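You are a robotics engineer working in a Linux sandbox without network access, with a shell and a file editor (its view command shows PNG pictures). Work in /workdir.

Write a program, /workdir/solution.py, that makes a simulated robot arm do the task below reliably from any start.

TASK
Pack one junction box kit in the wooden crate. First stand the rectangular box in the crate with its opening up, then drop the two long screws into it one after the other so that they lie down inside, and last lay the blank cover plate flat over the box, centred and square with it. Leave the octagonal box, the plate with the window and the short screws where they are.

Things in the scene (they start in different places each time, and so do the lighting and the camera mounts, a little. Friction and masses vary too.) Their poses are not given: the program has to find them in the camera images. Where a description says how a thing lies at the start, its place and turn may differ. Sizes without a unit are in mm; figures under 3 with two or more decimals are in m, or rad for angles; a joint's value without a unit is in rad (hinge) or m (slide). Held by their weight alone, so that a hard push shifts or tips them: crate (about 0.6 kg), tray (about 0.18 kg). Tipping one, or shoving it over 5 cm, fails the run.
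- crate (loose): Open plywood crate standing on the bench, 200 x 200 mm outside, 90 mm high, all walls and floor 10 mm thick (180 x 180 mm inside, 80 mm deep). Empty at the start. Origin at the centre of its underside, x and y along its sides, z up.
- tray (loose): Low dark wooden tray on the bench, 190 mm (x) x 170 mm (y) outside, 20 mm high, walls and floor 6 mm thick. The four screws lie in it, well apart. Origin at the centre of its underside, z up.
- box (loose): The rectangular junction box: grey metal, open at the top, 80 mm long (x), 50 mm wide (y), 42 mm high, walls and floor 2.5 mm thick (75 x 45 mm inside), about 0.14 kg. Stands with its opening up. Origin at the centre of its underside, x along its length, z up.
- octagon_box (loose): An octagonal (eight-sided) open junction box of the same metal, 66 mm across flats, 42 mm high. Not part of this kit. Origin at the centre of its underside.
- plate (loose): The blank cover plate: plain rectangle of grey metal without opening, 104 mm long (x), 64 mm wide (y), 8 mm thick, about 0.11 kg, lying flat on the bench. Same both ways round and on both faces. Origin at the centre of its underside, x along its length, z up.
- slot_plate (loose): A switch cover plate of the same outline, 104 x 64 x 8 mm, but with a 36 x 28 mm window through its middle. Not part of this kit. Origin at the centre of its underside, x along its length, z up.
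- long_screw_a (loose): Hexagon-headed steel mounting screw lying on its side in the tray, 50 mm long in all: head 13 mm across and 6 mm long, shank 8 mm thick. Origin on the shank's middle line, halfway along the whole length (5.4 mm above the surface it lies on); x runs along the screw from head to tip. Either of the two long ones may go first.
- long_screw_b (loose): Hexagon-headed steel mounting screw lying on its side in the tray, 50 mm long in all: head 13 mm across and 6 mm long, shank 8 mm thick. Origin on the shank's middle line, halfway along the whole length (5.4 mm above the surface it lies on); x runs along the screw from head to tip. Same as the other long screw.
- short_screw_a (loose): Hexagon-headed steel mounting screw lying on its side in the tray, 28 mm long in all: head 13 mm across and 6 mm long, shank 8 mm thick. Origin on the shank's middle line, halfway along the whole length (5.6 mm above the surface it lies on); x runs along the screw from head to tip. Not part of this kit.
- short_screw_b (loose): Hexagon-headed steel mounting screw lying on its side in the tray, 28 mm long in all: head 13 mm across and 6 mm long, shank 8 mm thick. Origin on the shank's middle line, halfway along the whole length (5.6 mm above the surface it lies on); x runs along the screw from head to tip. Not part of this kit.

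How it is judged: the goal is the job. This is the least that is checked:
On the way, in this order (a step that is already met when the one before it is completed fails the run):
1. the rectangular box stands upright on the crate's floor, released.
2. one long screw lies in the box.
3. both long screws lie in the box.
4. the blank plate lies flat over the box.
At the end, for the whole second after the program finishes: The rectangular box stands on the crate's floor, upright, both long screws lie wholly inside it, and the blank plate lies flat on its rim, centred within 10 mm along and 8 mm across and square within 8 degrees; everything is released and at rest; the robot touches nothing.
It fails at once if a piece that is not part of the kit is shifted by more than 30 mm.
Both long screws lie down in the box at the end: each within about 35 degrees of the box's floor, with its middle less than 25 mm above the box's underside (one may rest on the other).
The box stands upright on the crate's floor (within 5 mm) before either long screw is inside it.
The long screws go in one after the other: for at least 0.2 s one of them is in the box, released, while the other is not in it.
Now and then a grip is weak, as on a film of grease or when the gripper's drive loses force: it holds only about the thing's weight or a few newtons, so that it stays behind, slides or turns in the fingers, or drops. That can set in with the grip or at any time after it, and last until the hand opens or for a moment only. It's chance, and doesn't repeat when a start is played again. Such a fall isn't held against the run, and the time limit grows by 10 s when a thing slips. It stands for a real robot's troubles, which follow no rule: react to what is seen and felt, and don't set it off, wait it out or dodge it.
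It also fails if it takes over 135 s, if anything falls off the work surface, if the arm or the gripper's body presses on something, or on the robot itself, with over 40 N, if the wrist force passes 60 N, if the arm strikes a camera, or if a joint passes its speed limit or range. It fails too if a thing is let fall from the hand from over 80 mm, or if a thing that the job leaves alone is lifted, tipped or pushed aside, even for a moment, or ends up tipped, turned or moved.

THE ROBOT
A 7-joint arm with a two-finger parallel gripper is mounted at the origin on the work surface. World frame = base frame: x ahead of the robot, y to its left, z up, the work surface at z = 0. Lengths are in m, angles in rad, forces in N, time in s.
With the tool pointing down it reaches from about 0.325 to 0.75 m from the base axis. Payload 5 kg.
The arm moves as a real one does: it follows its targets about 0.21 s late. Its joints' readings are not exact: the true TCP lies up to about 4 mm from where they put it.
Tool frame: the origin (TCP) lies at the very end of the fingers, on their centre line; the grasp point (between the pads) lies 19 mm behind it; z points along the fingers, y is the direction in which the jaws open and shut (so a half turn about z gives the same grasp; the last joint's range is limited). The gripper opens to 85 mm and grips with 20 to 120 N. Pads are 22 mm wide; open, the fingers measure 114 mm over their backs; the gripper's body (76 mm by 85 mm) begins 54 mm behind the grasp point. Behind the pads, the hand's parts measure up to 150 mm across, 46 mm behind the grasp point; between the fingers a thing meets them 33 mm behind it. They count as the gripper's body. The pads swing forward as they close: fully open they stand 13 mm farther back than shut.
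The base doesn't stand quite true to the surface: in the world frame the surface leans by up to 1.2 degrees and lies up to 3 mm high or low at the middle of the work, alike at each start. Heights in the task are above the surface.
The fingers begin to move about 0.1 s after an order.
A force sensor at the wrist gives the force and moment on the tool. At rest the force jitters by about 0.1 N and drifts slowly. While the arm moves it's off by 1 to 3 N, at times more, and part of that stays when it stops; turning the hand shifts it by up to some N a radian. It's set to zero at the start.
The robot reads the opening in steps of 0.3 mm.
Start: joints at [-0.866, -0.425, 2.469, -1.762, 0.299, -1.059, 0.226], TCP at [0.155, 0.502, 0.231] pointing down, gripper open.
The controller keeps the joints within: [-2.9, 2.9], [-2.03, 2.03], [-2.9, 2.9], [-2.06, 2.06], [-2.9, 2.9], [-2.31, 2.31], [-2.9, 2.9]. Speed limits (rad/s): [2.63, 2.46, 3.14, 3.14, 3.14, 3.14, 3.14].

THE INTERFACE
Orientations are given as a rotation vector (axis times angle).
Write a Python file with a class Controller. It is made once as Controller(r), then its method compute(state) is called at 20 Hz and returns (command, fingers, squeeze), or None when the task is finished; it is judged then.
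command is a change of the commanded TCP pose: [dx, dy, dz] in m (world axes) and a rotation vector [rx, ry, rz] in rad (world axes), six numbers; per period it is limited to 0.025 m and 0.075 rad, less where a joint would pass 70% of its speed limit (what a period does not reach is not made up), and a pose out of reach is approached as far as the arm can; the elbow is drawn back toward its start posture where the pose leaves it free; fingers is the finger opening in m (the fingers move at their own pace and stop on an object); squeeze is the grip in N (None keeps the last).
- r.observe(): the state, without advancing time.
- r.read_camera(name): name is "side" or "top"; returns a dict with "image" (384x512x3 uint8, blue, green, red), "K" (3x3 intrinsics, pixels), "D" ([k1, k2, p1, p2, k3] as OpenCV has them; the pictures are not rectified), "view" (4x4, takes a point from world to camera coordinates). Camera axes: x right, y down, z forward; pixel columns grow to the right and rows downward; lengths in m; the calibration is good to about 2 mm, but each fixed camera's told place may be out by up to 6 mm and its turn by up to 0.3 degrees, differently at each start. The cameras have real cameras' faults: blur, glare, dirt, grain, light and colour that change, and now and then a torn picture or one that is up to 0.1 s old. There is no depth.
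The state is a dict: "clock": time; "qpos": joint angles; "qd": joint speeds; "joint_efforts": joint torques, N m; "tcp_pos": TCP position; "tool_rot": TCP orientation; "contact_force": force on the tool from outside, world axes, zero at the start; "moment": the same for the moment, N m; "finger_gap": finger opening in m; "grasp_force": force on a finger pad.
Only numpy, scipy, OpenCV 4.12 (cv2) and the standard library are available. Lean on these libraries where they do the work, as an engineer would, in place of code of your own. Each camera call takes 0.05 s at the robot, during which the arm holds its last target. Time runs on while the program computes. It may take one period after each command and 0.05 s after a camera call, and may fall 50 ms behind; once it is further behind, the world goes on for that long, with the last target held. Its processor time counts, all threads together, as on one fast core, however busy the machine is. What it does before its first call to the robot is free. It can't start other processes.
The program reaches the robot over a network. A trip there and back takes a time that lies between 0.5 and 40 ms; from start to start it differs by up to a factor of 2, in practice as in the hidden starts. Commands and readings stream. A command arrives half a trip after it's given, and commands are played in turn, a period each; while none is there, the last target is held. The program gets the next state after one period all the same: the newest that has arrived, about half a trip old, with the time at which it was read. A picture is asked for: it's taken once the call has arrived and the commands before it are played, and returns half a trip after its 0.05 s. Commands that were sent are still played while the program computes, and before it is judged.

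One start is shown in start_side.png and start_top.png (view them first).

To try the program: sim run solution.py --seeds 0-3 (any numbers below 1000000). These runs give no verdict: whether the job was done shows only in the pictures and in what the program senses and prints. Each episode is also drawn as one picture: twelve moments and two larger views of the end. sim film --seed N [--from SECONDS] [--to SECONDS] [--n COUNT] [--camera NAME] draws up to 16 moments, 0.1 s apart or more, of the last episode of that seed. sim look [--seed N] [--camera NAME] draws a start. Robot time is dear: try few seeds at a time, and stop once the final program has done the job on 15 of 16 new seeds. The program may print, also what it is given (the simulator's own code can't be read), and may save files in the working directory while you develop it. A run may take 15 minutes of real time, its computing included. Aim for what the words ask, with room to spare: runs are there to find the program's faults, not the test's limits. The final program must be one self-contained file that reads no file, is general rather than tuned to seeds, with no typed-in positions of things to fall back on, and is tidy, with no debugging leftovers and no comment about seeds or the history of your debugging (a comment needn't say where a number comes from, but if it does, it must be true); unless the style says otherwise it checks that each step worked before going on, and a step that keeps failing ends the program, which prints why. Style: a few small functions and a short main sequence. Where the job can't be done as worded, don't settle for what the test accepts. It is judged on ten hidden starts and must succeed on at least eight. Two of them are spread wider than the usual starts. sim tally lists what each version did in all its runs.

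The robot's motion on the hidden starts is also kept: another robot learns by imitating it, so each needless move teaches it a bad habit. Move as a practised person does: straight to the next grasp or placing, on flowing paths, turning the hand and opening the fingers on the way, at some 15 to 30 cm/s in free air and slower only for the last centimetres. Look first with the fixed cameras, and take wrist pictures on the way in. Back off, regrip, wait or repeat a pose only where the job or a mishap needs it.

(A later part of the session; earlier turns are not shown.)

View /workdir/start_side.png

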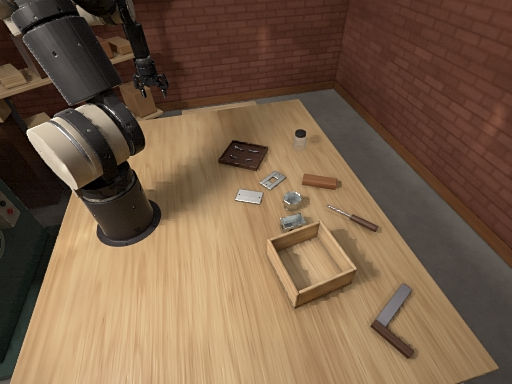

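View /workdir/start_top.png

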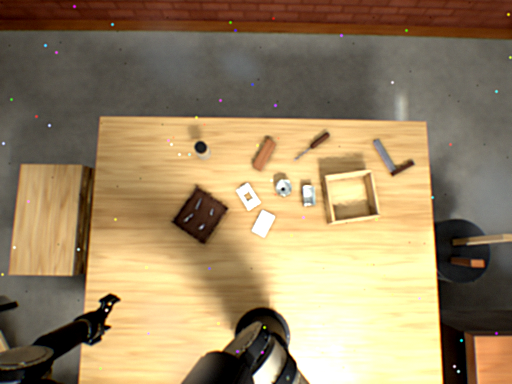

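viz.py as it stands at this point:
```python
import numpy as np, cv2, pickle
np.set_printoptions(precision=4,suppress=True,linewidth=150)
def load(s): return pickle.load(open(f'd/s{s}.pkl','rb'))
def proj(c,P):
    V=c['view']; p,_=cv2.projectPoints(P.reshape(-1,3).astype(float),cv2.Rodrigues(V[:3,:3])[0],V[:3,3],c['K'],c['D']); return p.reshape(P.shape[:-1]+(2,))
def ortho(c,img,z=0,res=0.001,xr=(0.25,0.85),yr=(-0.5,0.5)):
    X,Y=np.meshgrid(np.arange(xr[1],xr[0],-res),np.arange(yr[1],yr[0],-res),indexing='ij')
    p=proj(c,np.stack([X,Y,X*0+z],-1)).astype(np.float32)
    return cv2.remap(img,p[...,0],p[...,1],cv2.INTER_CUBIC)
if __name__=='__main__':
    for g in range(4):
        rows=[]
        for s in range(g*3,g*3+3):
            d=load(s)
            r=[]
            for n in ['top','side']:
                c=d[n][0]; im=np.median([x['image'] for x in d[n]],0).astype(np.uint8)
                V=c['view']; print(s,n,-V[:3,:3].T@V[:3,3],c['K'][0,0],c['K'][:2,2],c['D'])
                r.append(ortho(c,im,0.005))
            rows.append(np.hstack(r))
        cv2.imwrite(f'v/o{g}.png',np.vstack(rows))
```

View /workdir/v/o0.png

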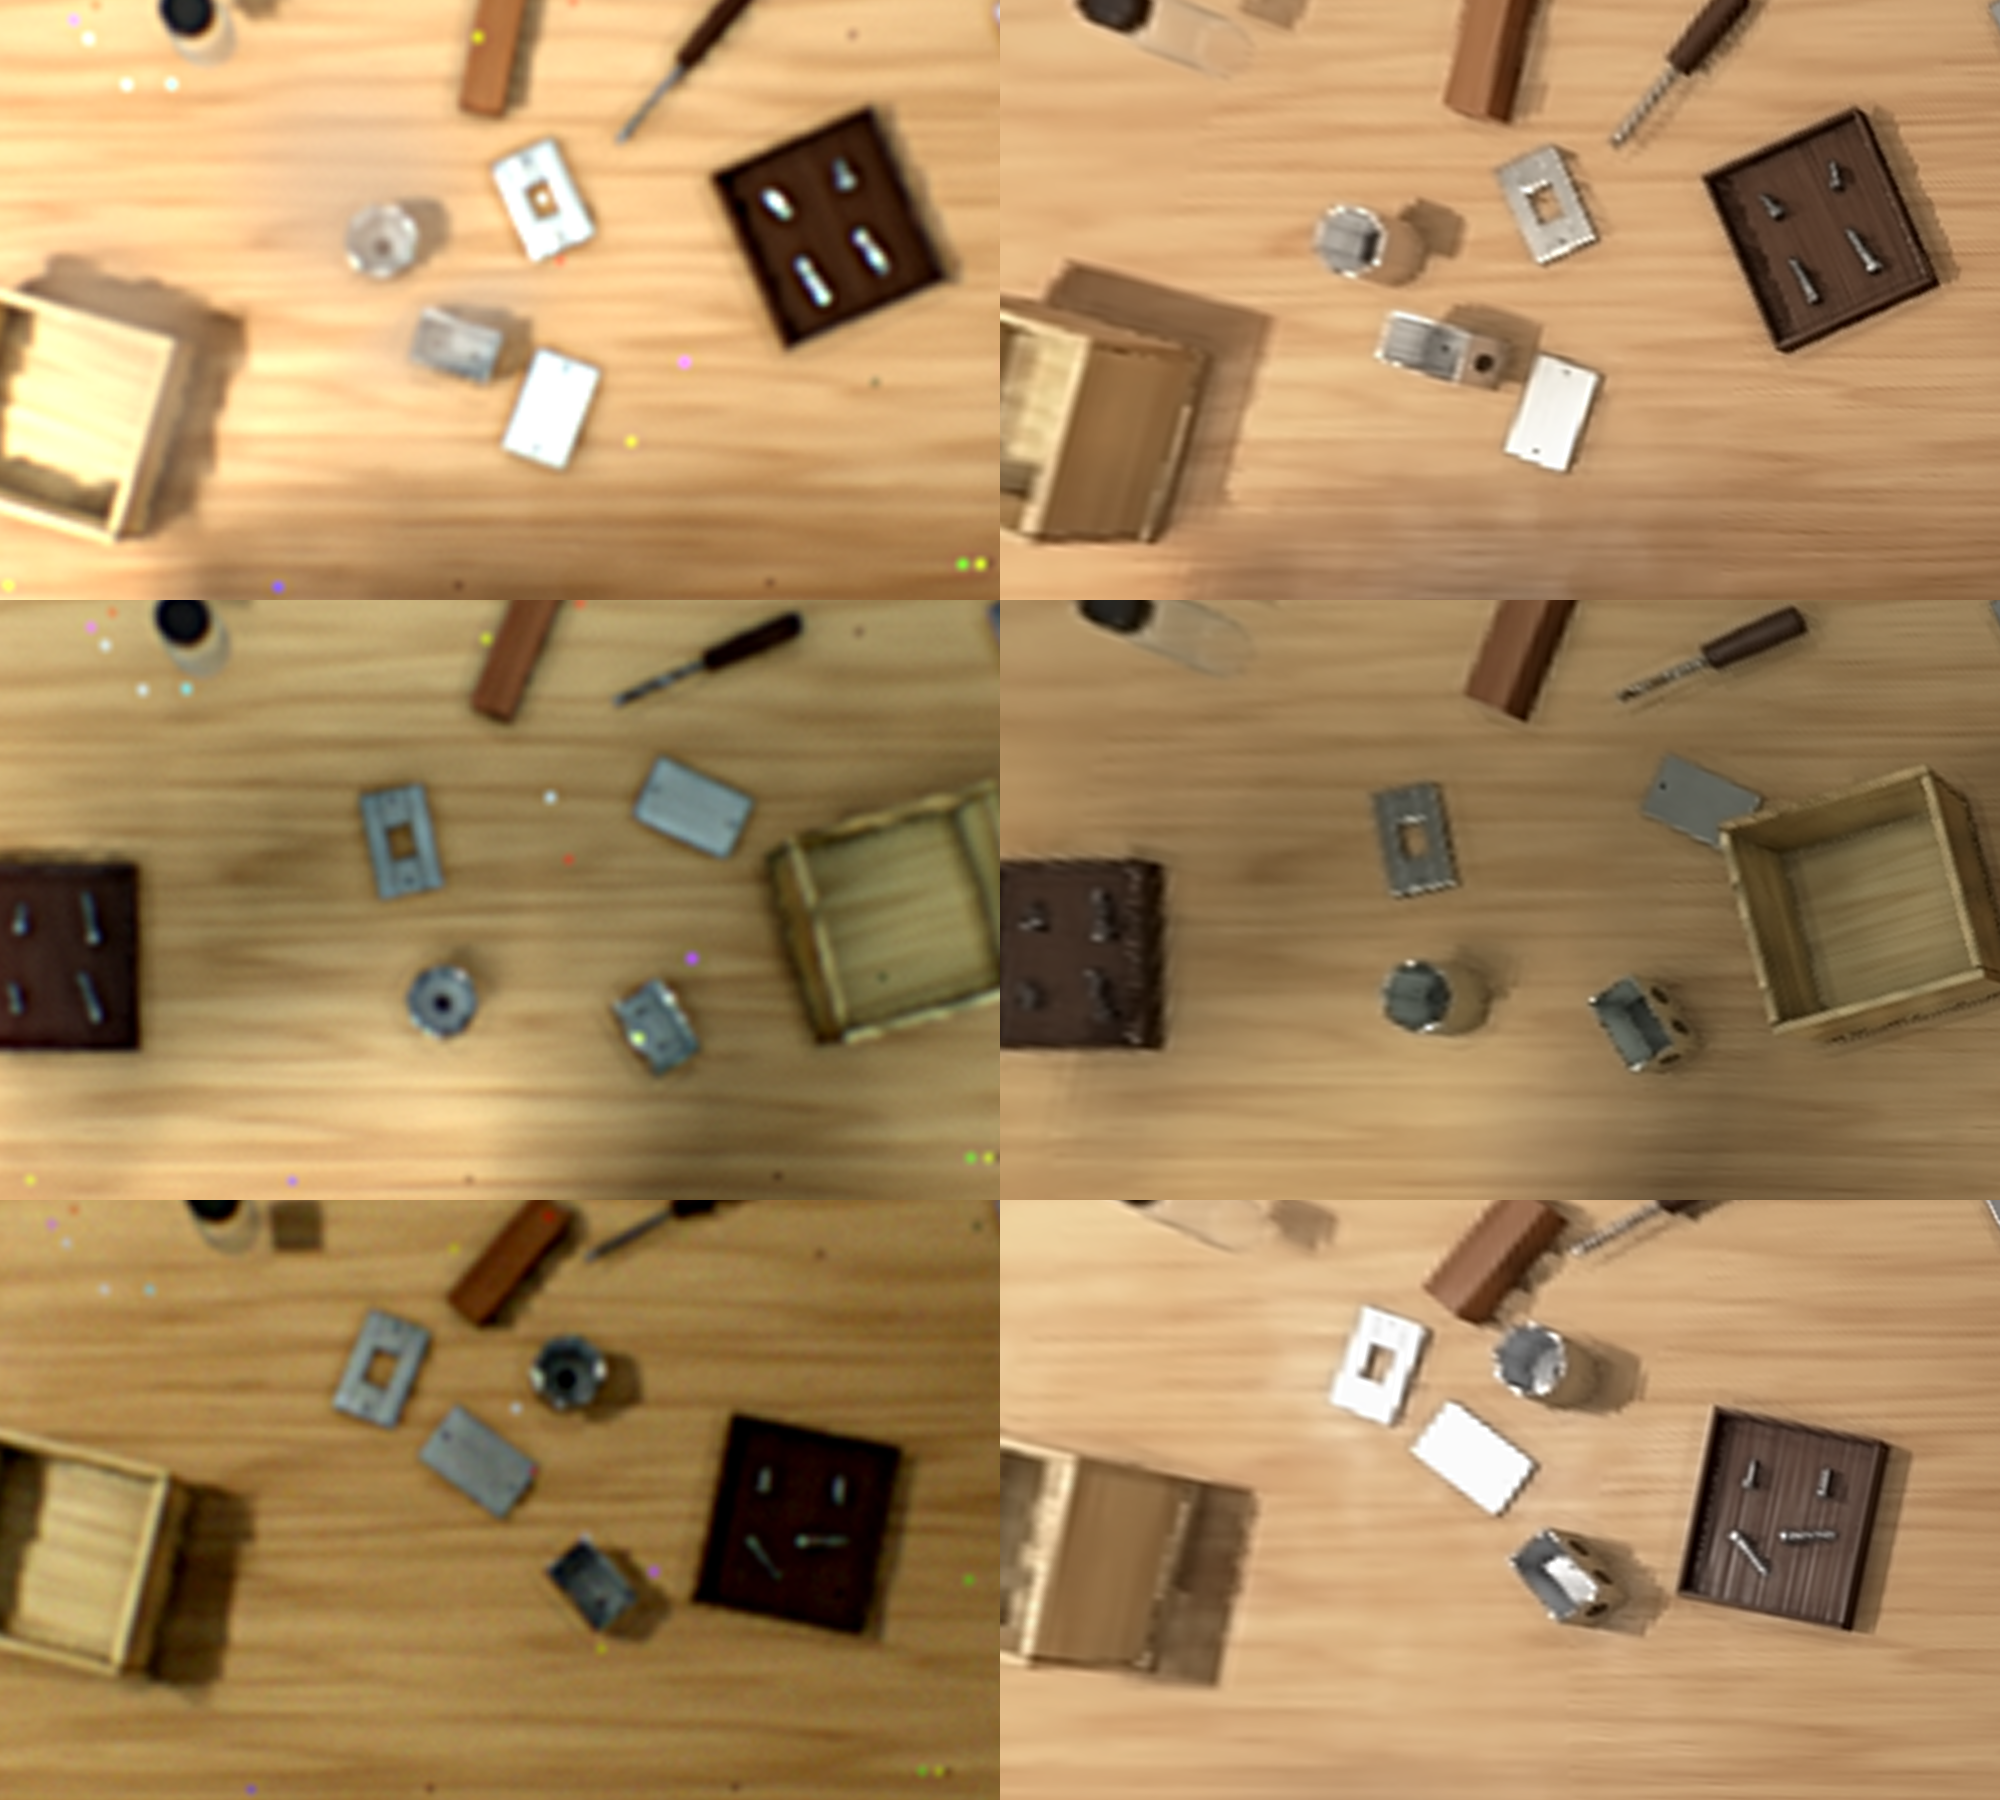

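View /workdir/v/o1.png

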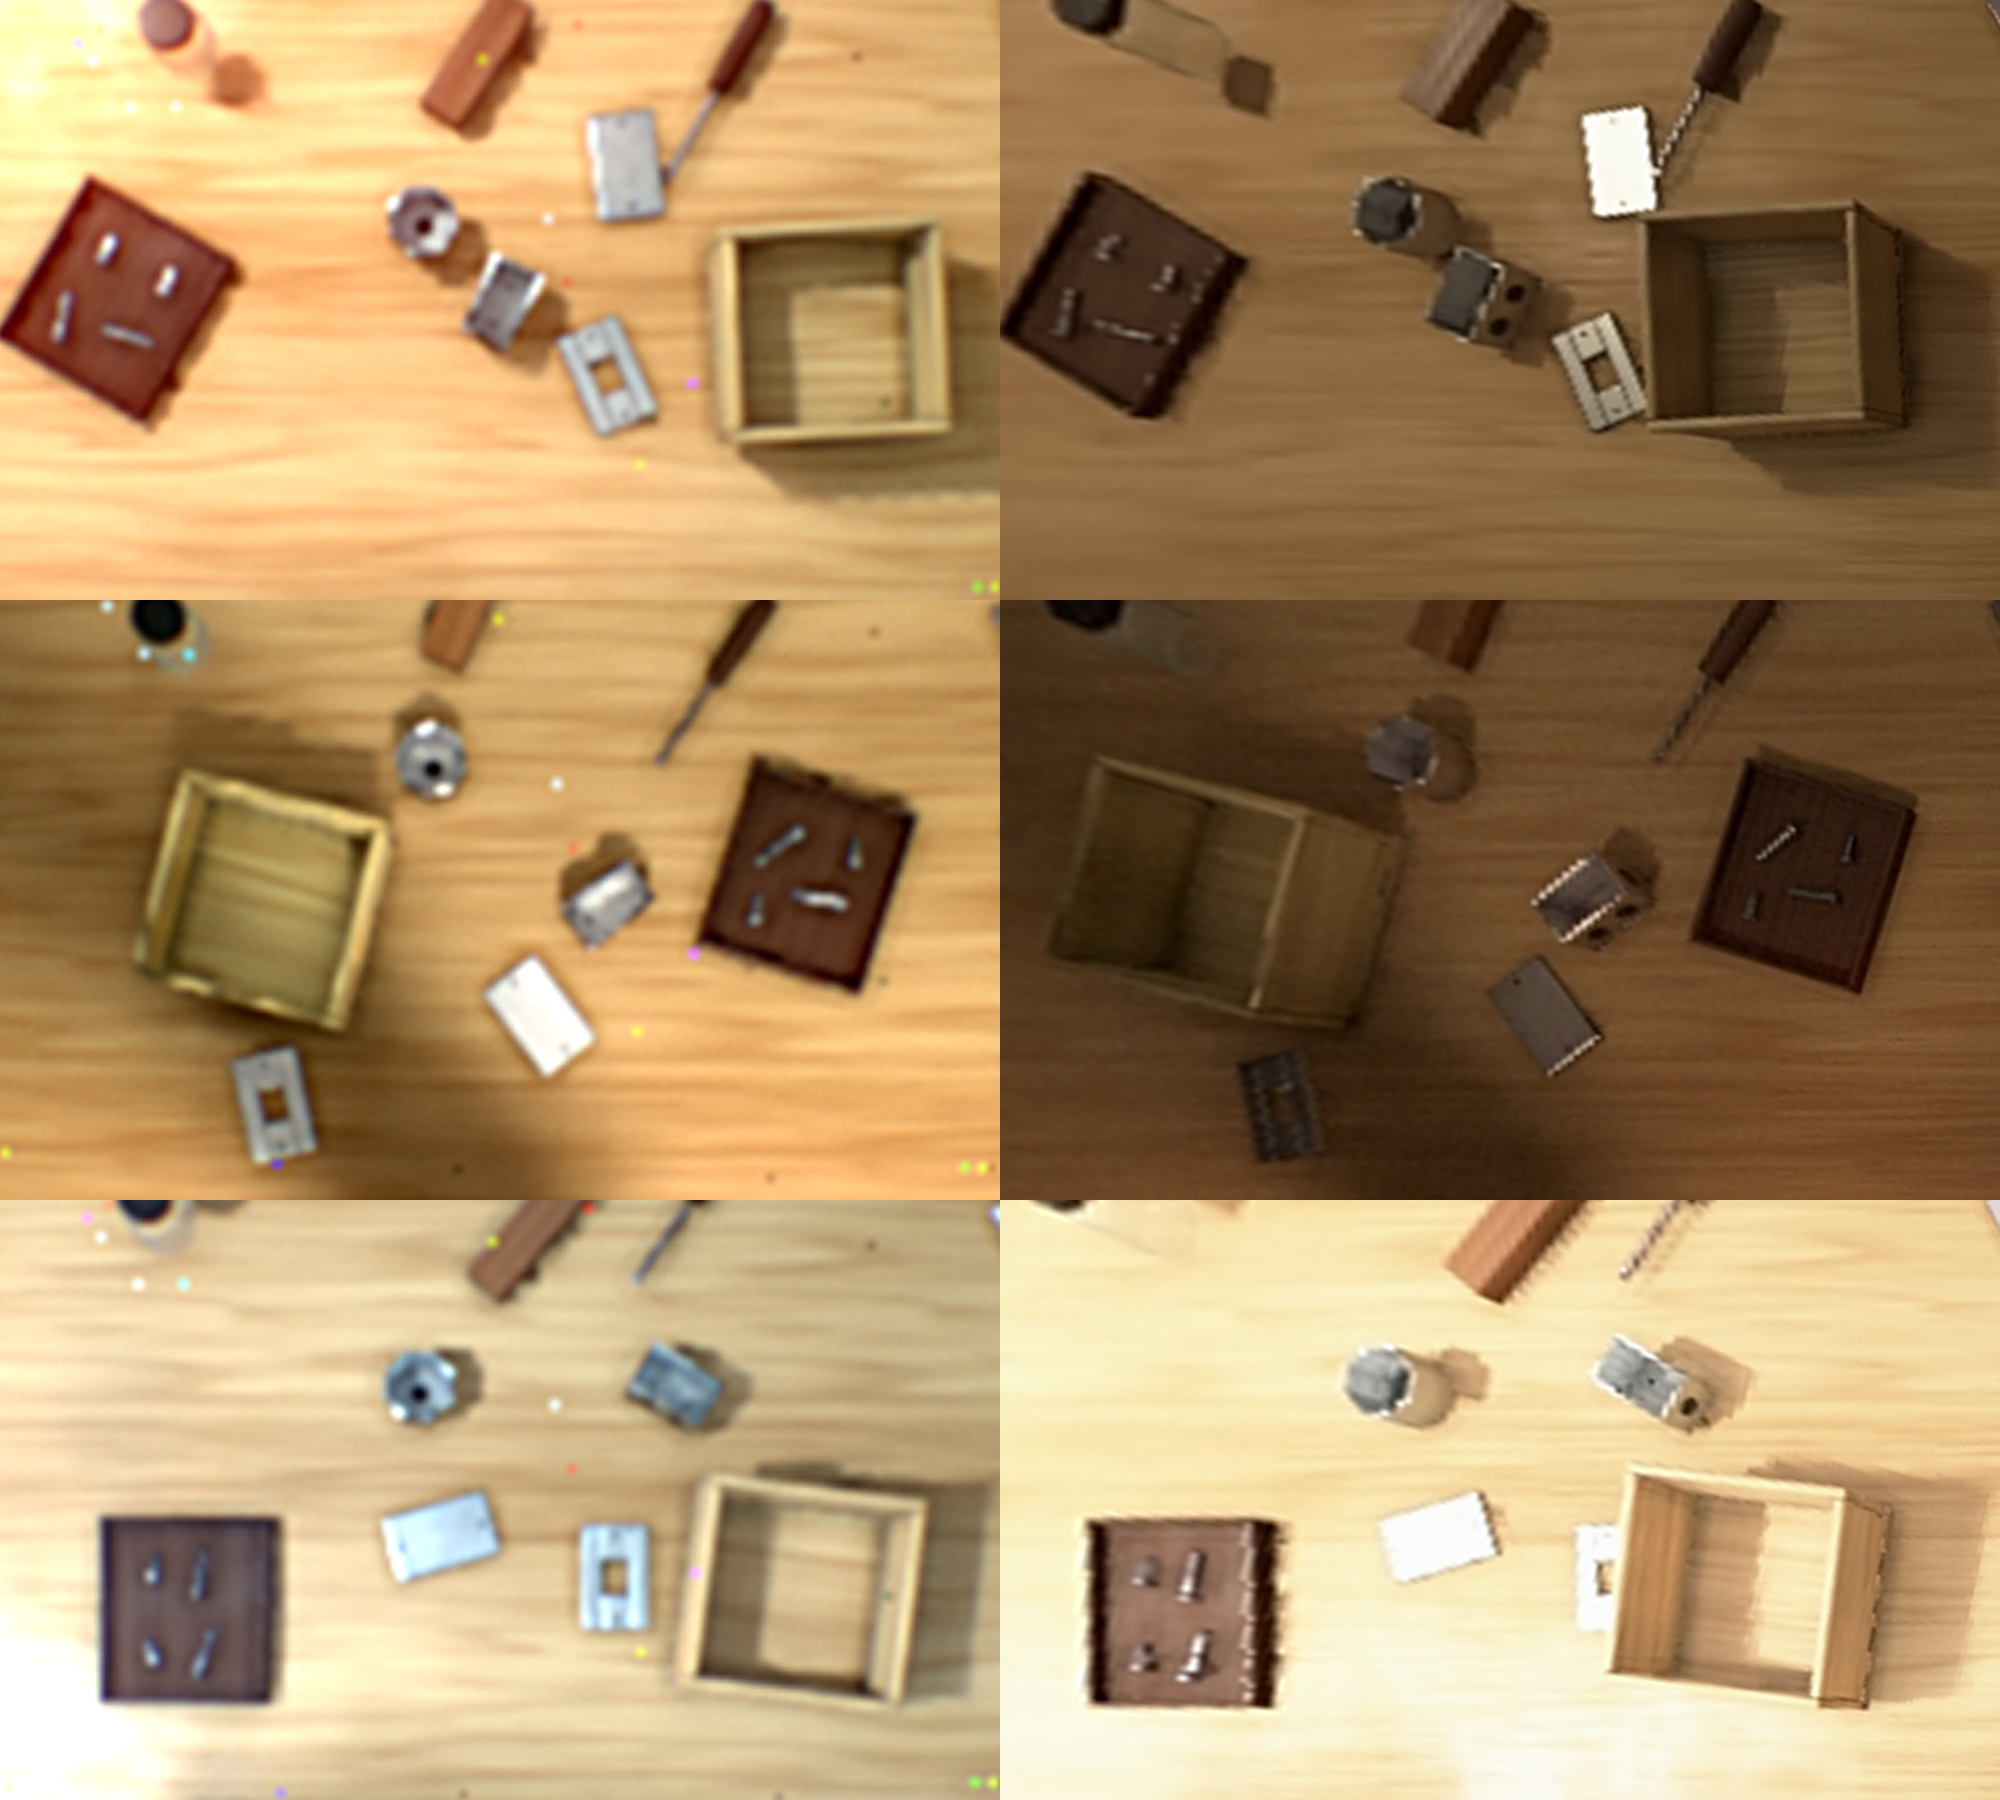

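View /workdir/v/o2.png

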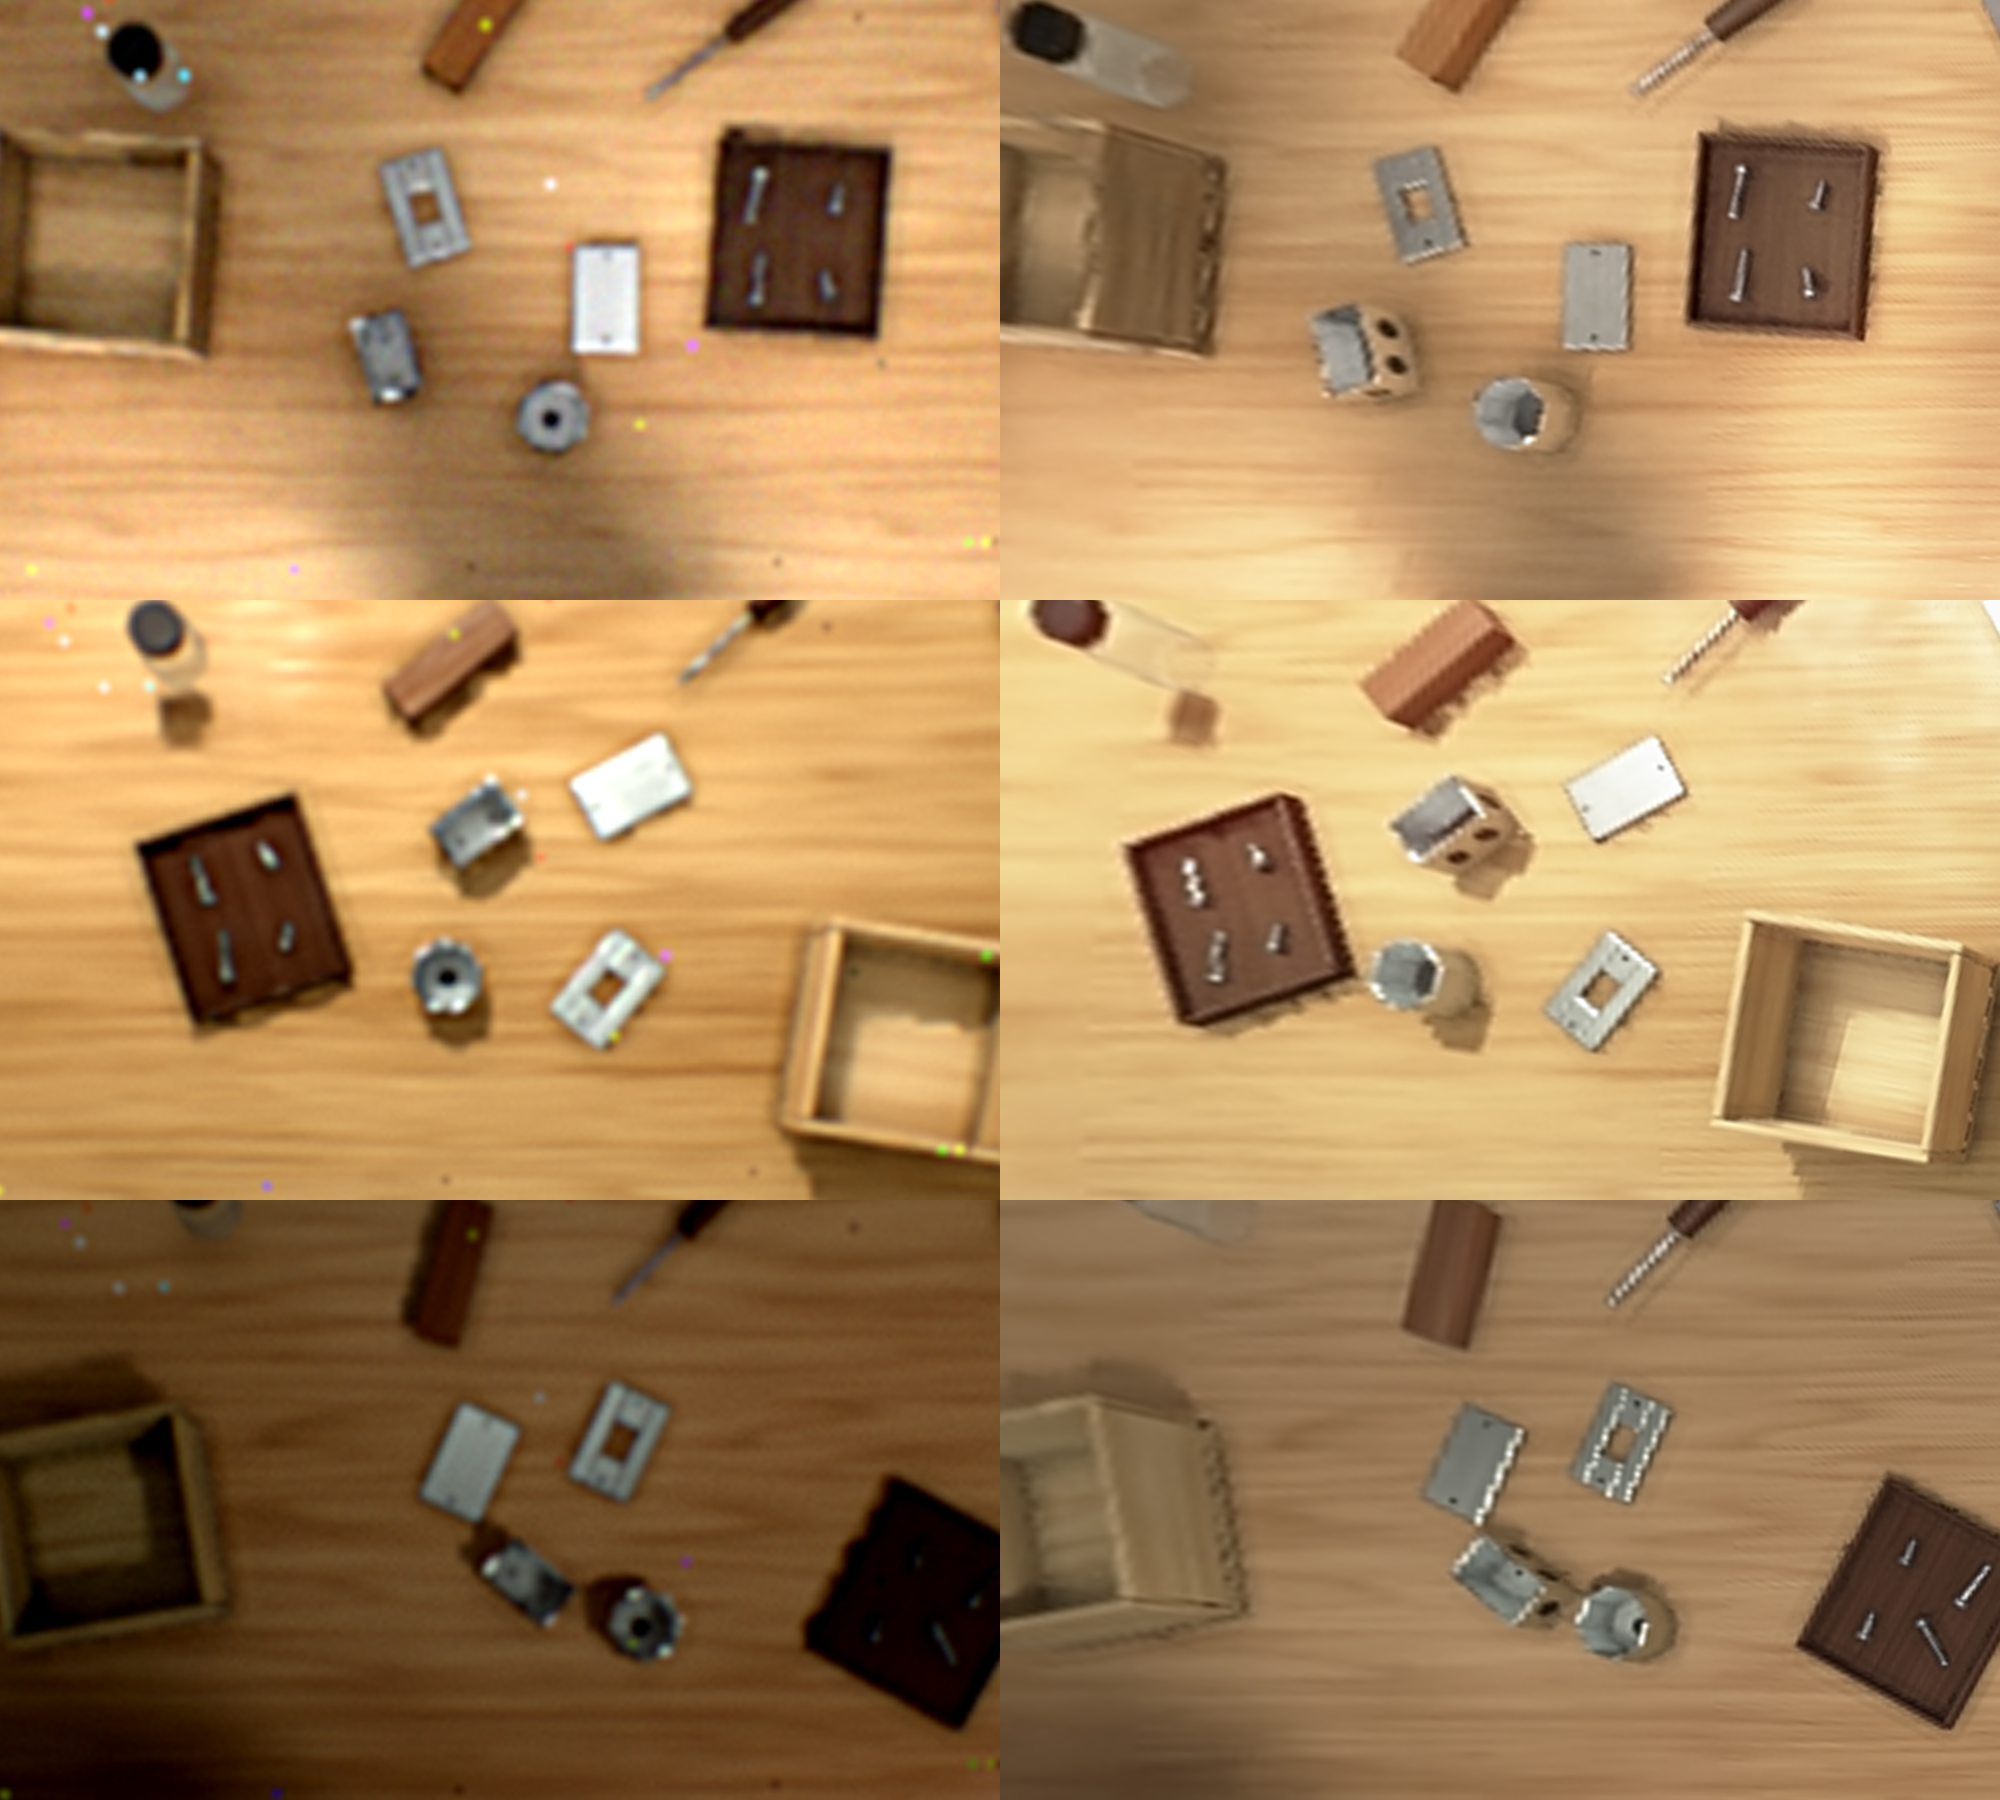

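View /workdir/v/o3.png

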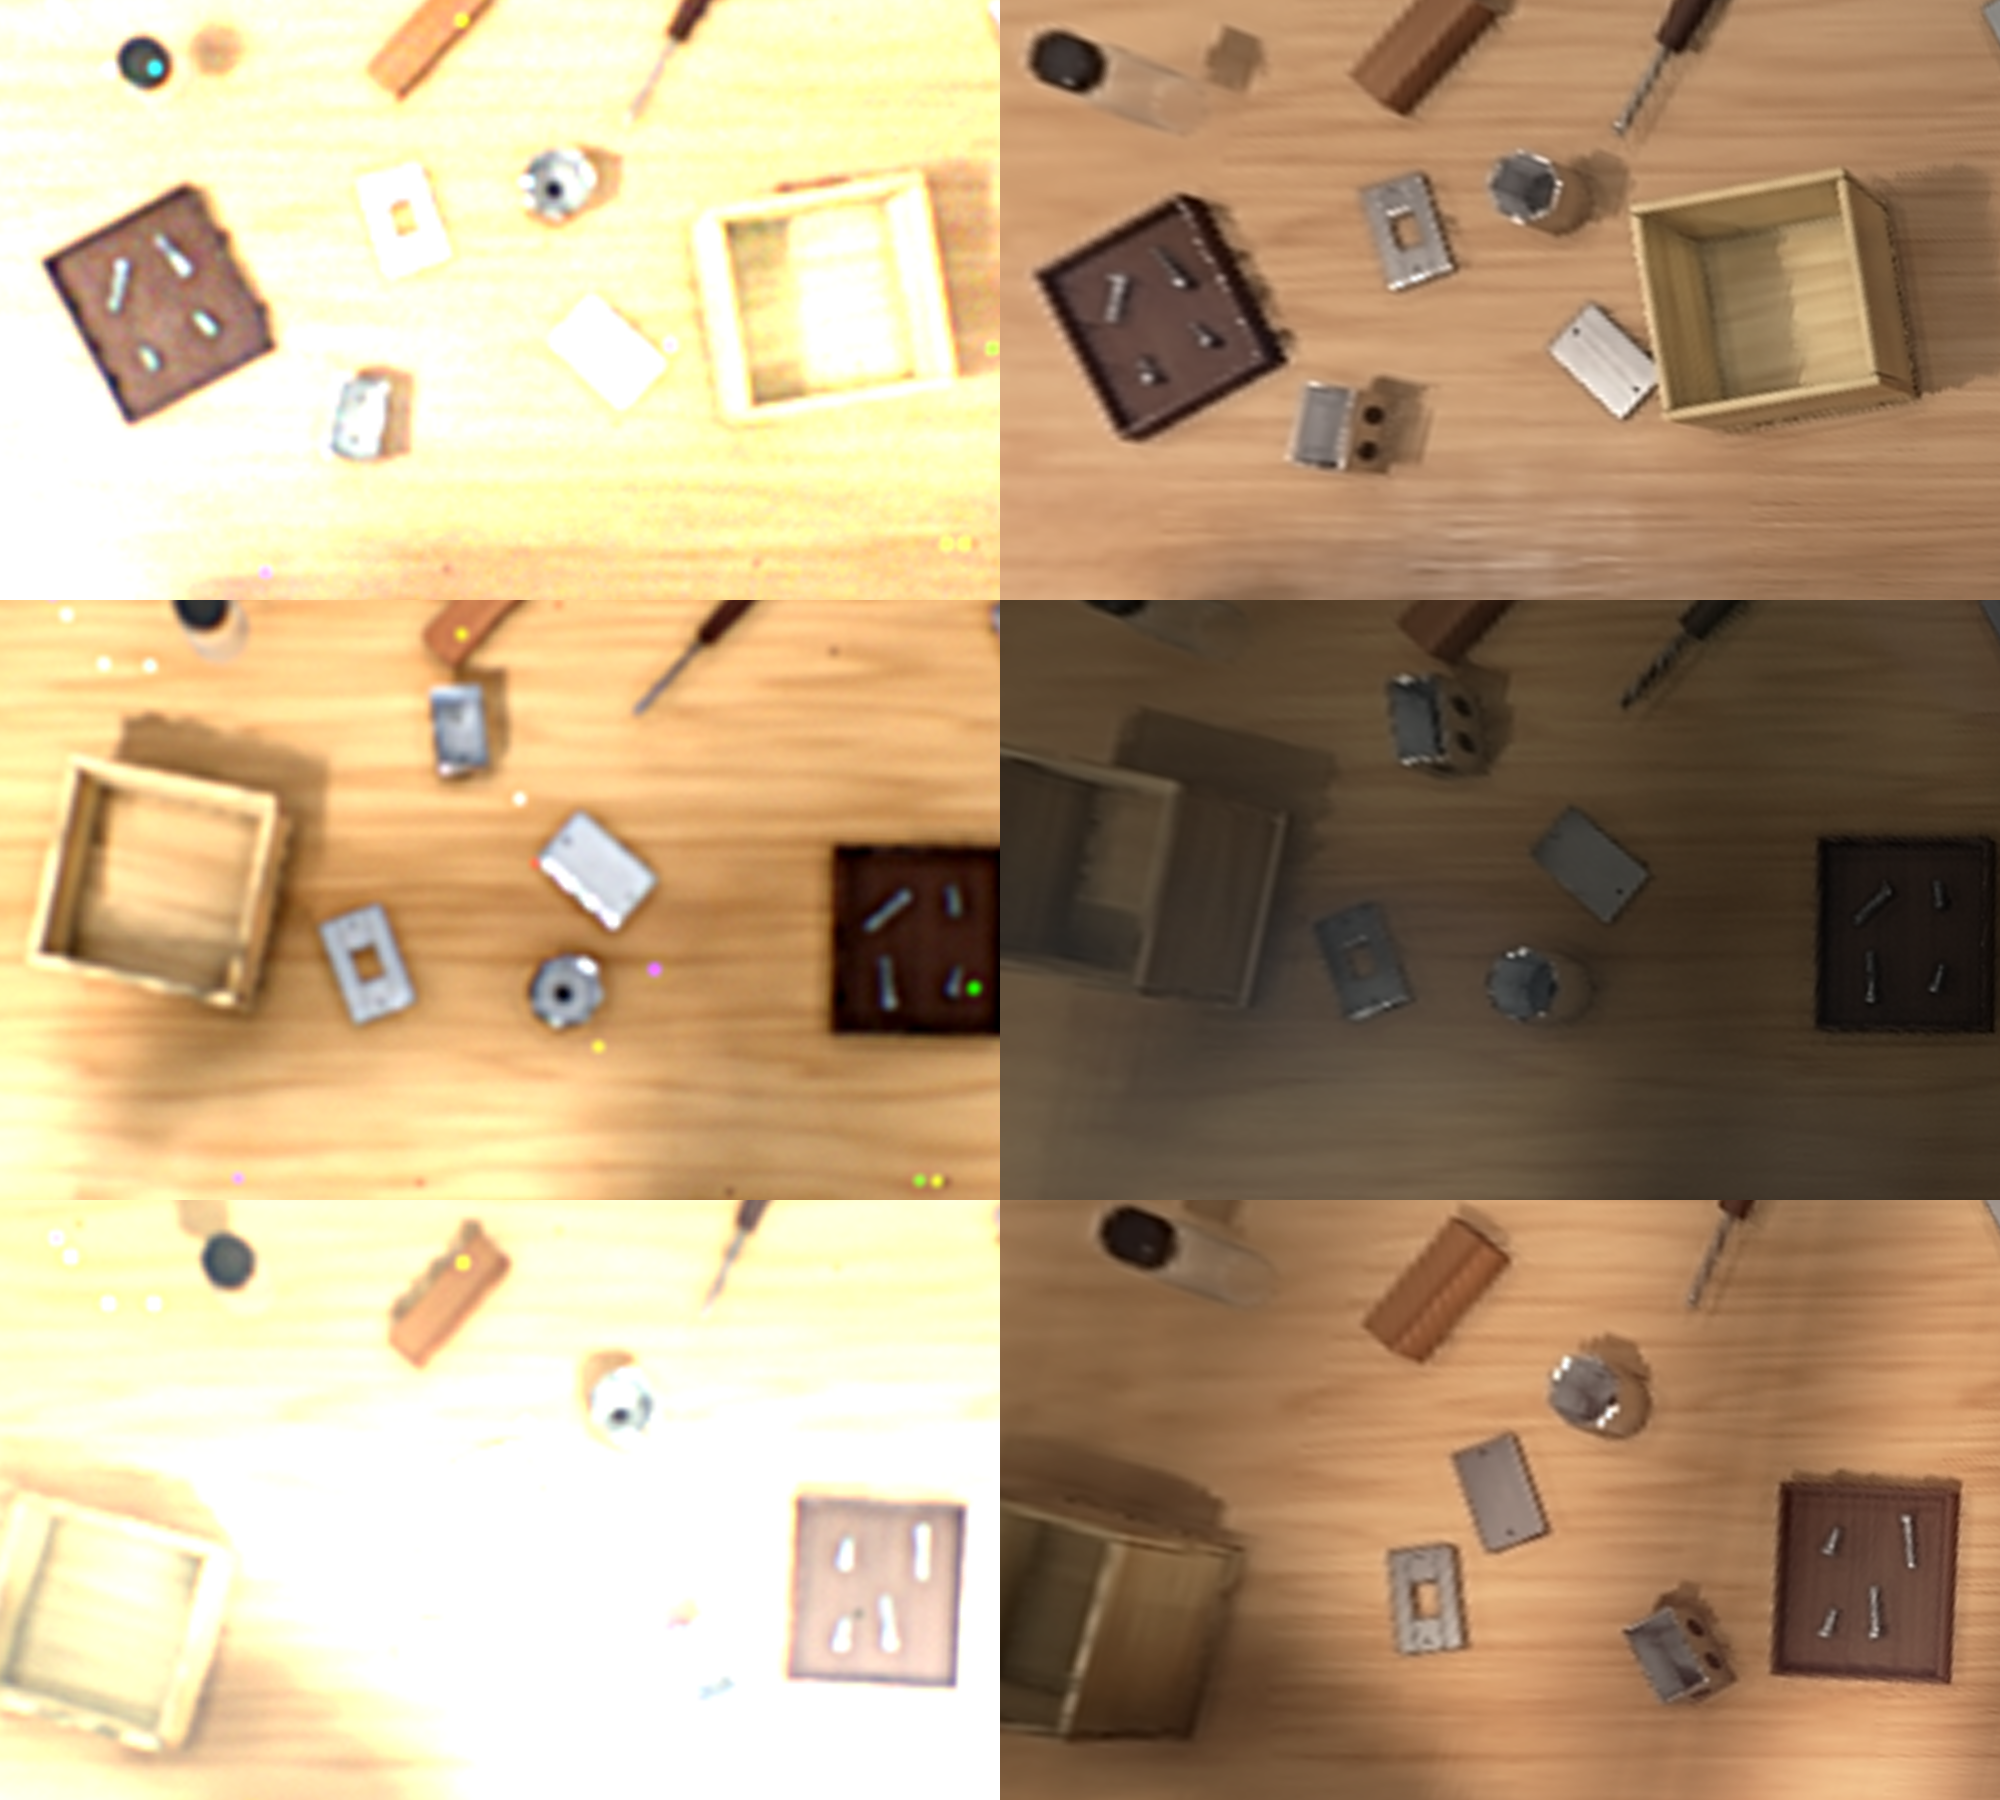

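```bash
cd /workdir; cat > a.py <<'E'
from viz import *
for s in range(12):
    d=load(s)
    for n in ['top','side']:
        ims=np.array([x['image'] for x in d[n]]).astype(float)
        roi=ims[:,140:250,150:370] if n=='top' else ims[:,140:300,210:350]
        m=np.median(roi,0)
        print(s,n,roi.mean((1,2,3)).round(1),'med',np.median(m,(0,1)),'sd',(roi-m).std((1,2,3)).round(1))
rows=[]
for s in [1,8,10,11]:
    d=load(s)
    rows.append(np.hstack([cv2.resize(d['top'][0]['image'][130:260,130:400],None,fx=4,fy=4,interpolation=0),cv2.resize(d['side'][0]['image'][110:283,190:390],(600,520),interpolation=0)]))
cv2.imwrite('v/a.png',np.vstack(rows))
E
python3 a.py
```

View /workdir/v/a.png

```text
0 top [177.6 179.4 177.2 177.7 176.4 176.4] med [141.  195.5 239. ] sd [1.  1.6 1.  1.1 1.2 1.2]
0 side [139. 139. 139. 139. 139. 139.] med [109. 152. 194.] sd [0.4 0.5 0.4 0.4 0.5 0.5]
1 top [115.6 115.5 112.7 115.5 107.9] med [ 81. 124. 144.] sd [1.3 1.2 1.6 1.3 2.3]
1 side [103.1 102.6 102.8 103.1 103.2] med [ 72. 108. 133.] sd [0.7 2.2 1.3 0.5 1.4]
2 top [101.4  99.4  99.9 100.1  99.3] med [ 63. 117. 150.] sd [4.5 3.2 3.6 4.3 3.3]
2 side [145.4 145.4 145.4 145.4 145.3] med [117. 160. 198.] sd [0.5 0.5 0.5 0.5 0.5]
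3 top [168.7 168.5 169.5 166.8 174.8] med [127. 188. 239.] sd [1.4 1.5 1.6 2.  3.5]
3 side [86.  86.  86.  86.1 86.1] med [ 59.  97. 129.] sd [0.7 0.7 0.7 0.7 0.7]
4 top [131.2 128.7 128.8 130.5 130.5] med [ 88. 146. 185.] sd [4.3 4.  1.1 3.6 4.9]
4 side [60.8 60.5 60.5 60.7 61. ] med [37. 67. 99.] sd [2.7 2.9 2.7 2.7 2.9]
5 top [180.2 175.2 176.5 177.1 171.4] med [149. 192. 213.] sd [1.8 1.3 0.9 1.2 2. ]
5 side [194.9 194.9 194.9 194.8 194.9] med [168. 224. 246.] sd [1.4 1.4 1.4 1.4 1.4]
6 top [132.1 134.2 136.4 134.6 135.6] med [ 94. 140. 182.] sd [7.  4.7 5.3 6.6 4.8]
6 side [150.  148.7 149.4 147.6 148.4] med [113. 158. 201.] sd [7.3 0.9 3.5 4.4 1.6]
7 top [152.9 150.7 152.7 155.5 154. ] med [101. 169. 221.] sd [1.1 1.7 1.1 1.8 1.4]
7 side [174.1 173.4 173.7 173.2 173.4] med [135. 195. 229.] sd [2.5 0.7 1.3 1.8 0.9]
8 top [52.3 58.9 55.9 63.4 60.8] med [ 31.  68. 100.] sd [5.  1.  2.7 3.8 1.9]
8 side [113.4 113.4 113.4 113.4 113.4] med [ 88. 123. 156.] sd [0.7 0.6 0.6 0.6 0.6]
9 top [231.5 229.8 232.2 229.7 227.2] med [214. 255. 255.] sd [6.3 5.9 6.5 5.9 7.2]
9 side [129.9 129.7 130.  129.9 129.8] med [101. 136. 177.] sd [0.4 0.7 0.9 0.5 0.6]
10 top [162.3 166.2 166.1 166.1 166.6] med [118. 176. 228.] sd [2.5 1.7 1.7 1.7 1.8]
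10 side [54.2 53.4 53.9 52.7 53.2] med [39. 55. 69.] sd [4.4 0.5 2.1 2.6 0.9]
11 top [243.7 240.8 244.2 233.2 239.4] med [233. 255. 255.] sd [16.7  1.2  8.7 12.   3.2]
11 side [125.5 120.6 122.8 118.5 120. ] med [ 85. 121. 164.] sd [19.9  1.4  9.1 11.1  2.9]
```

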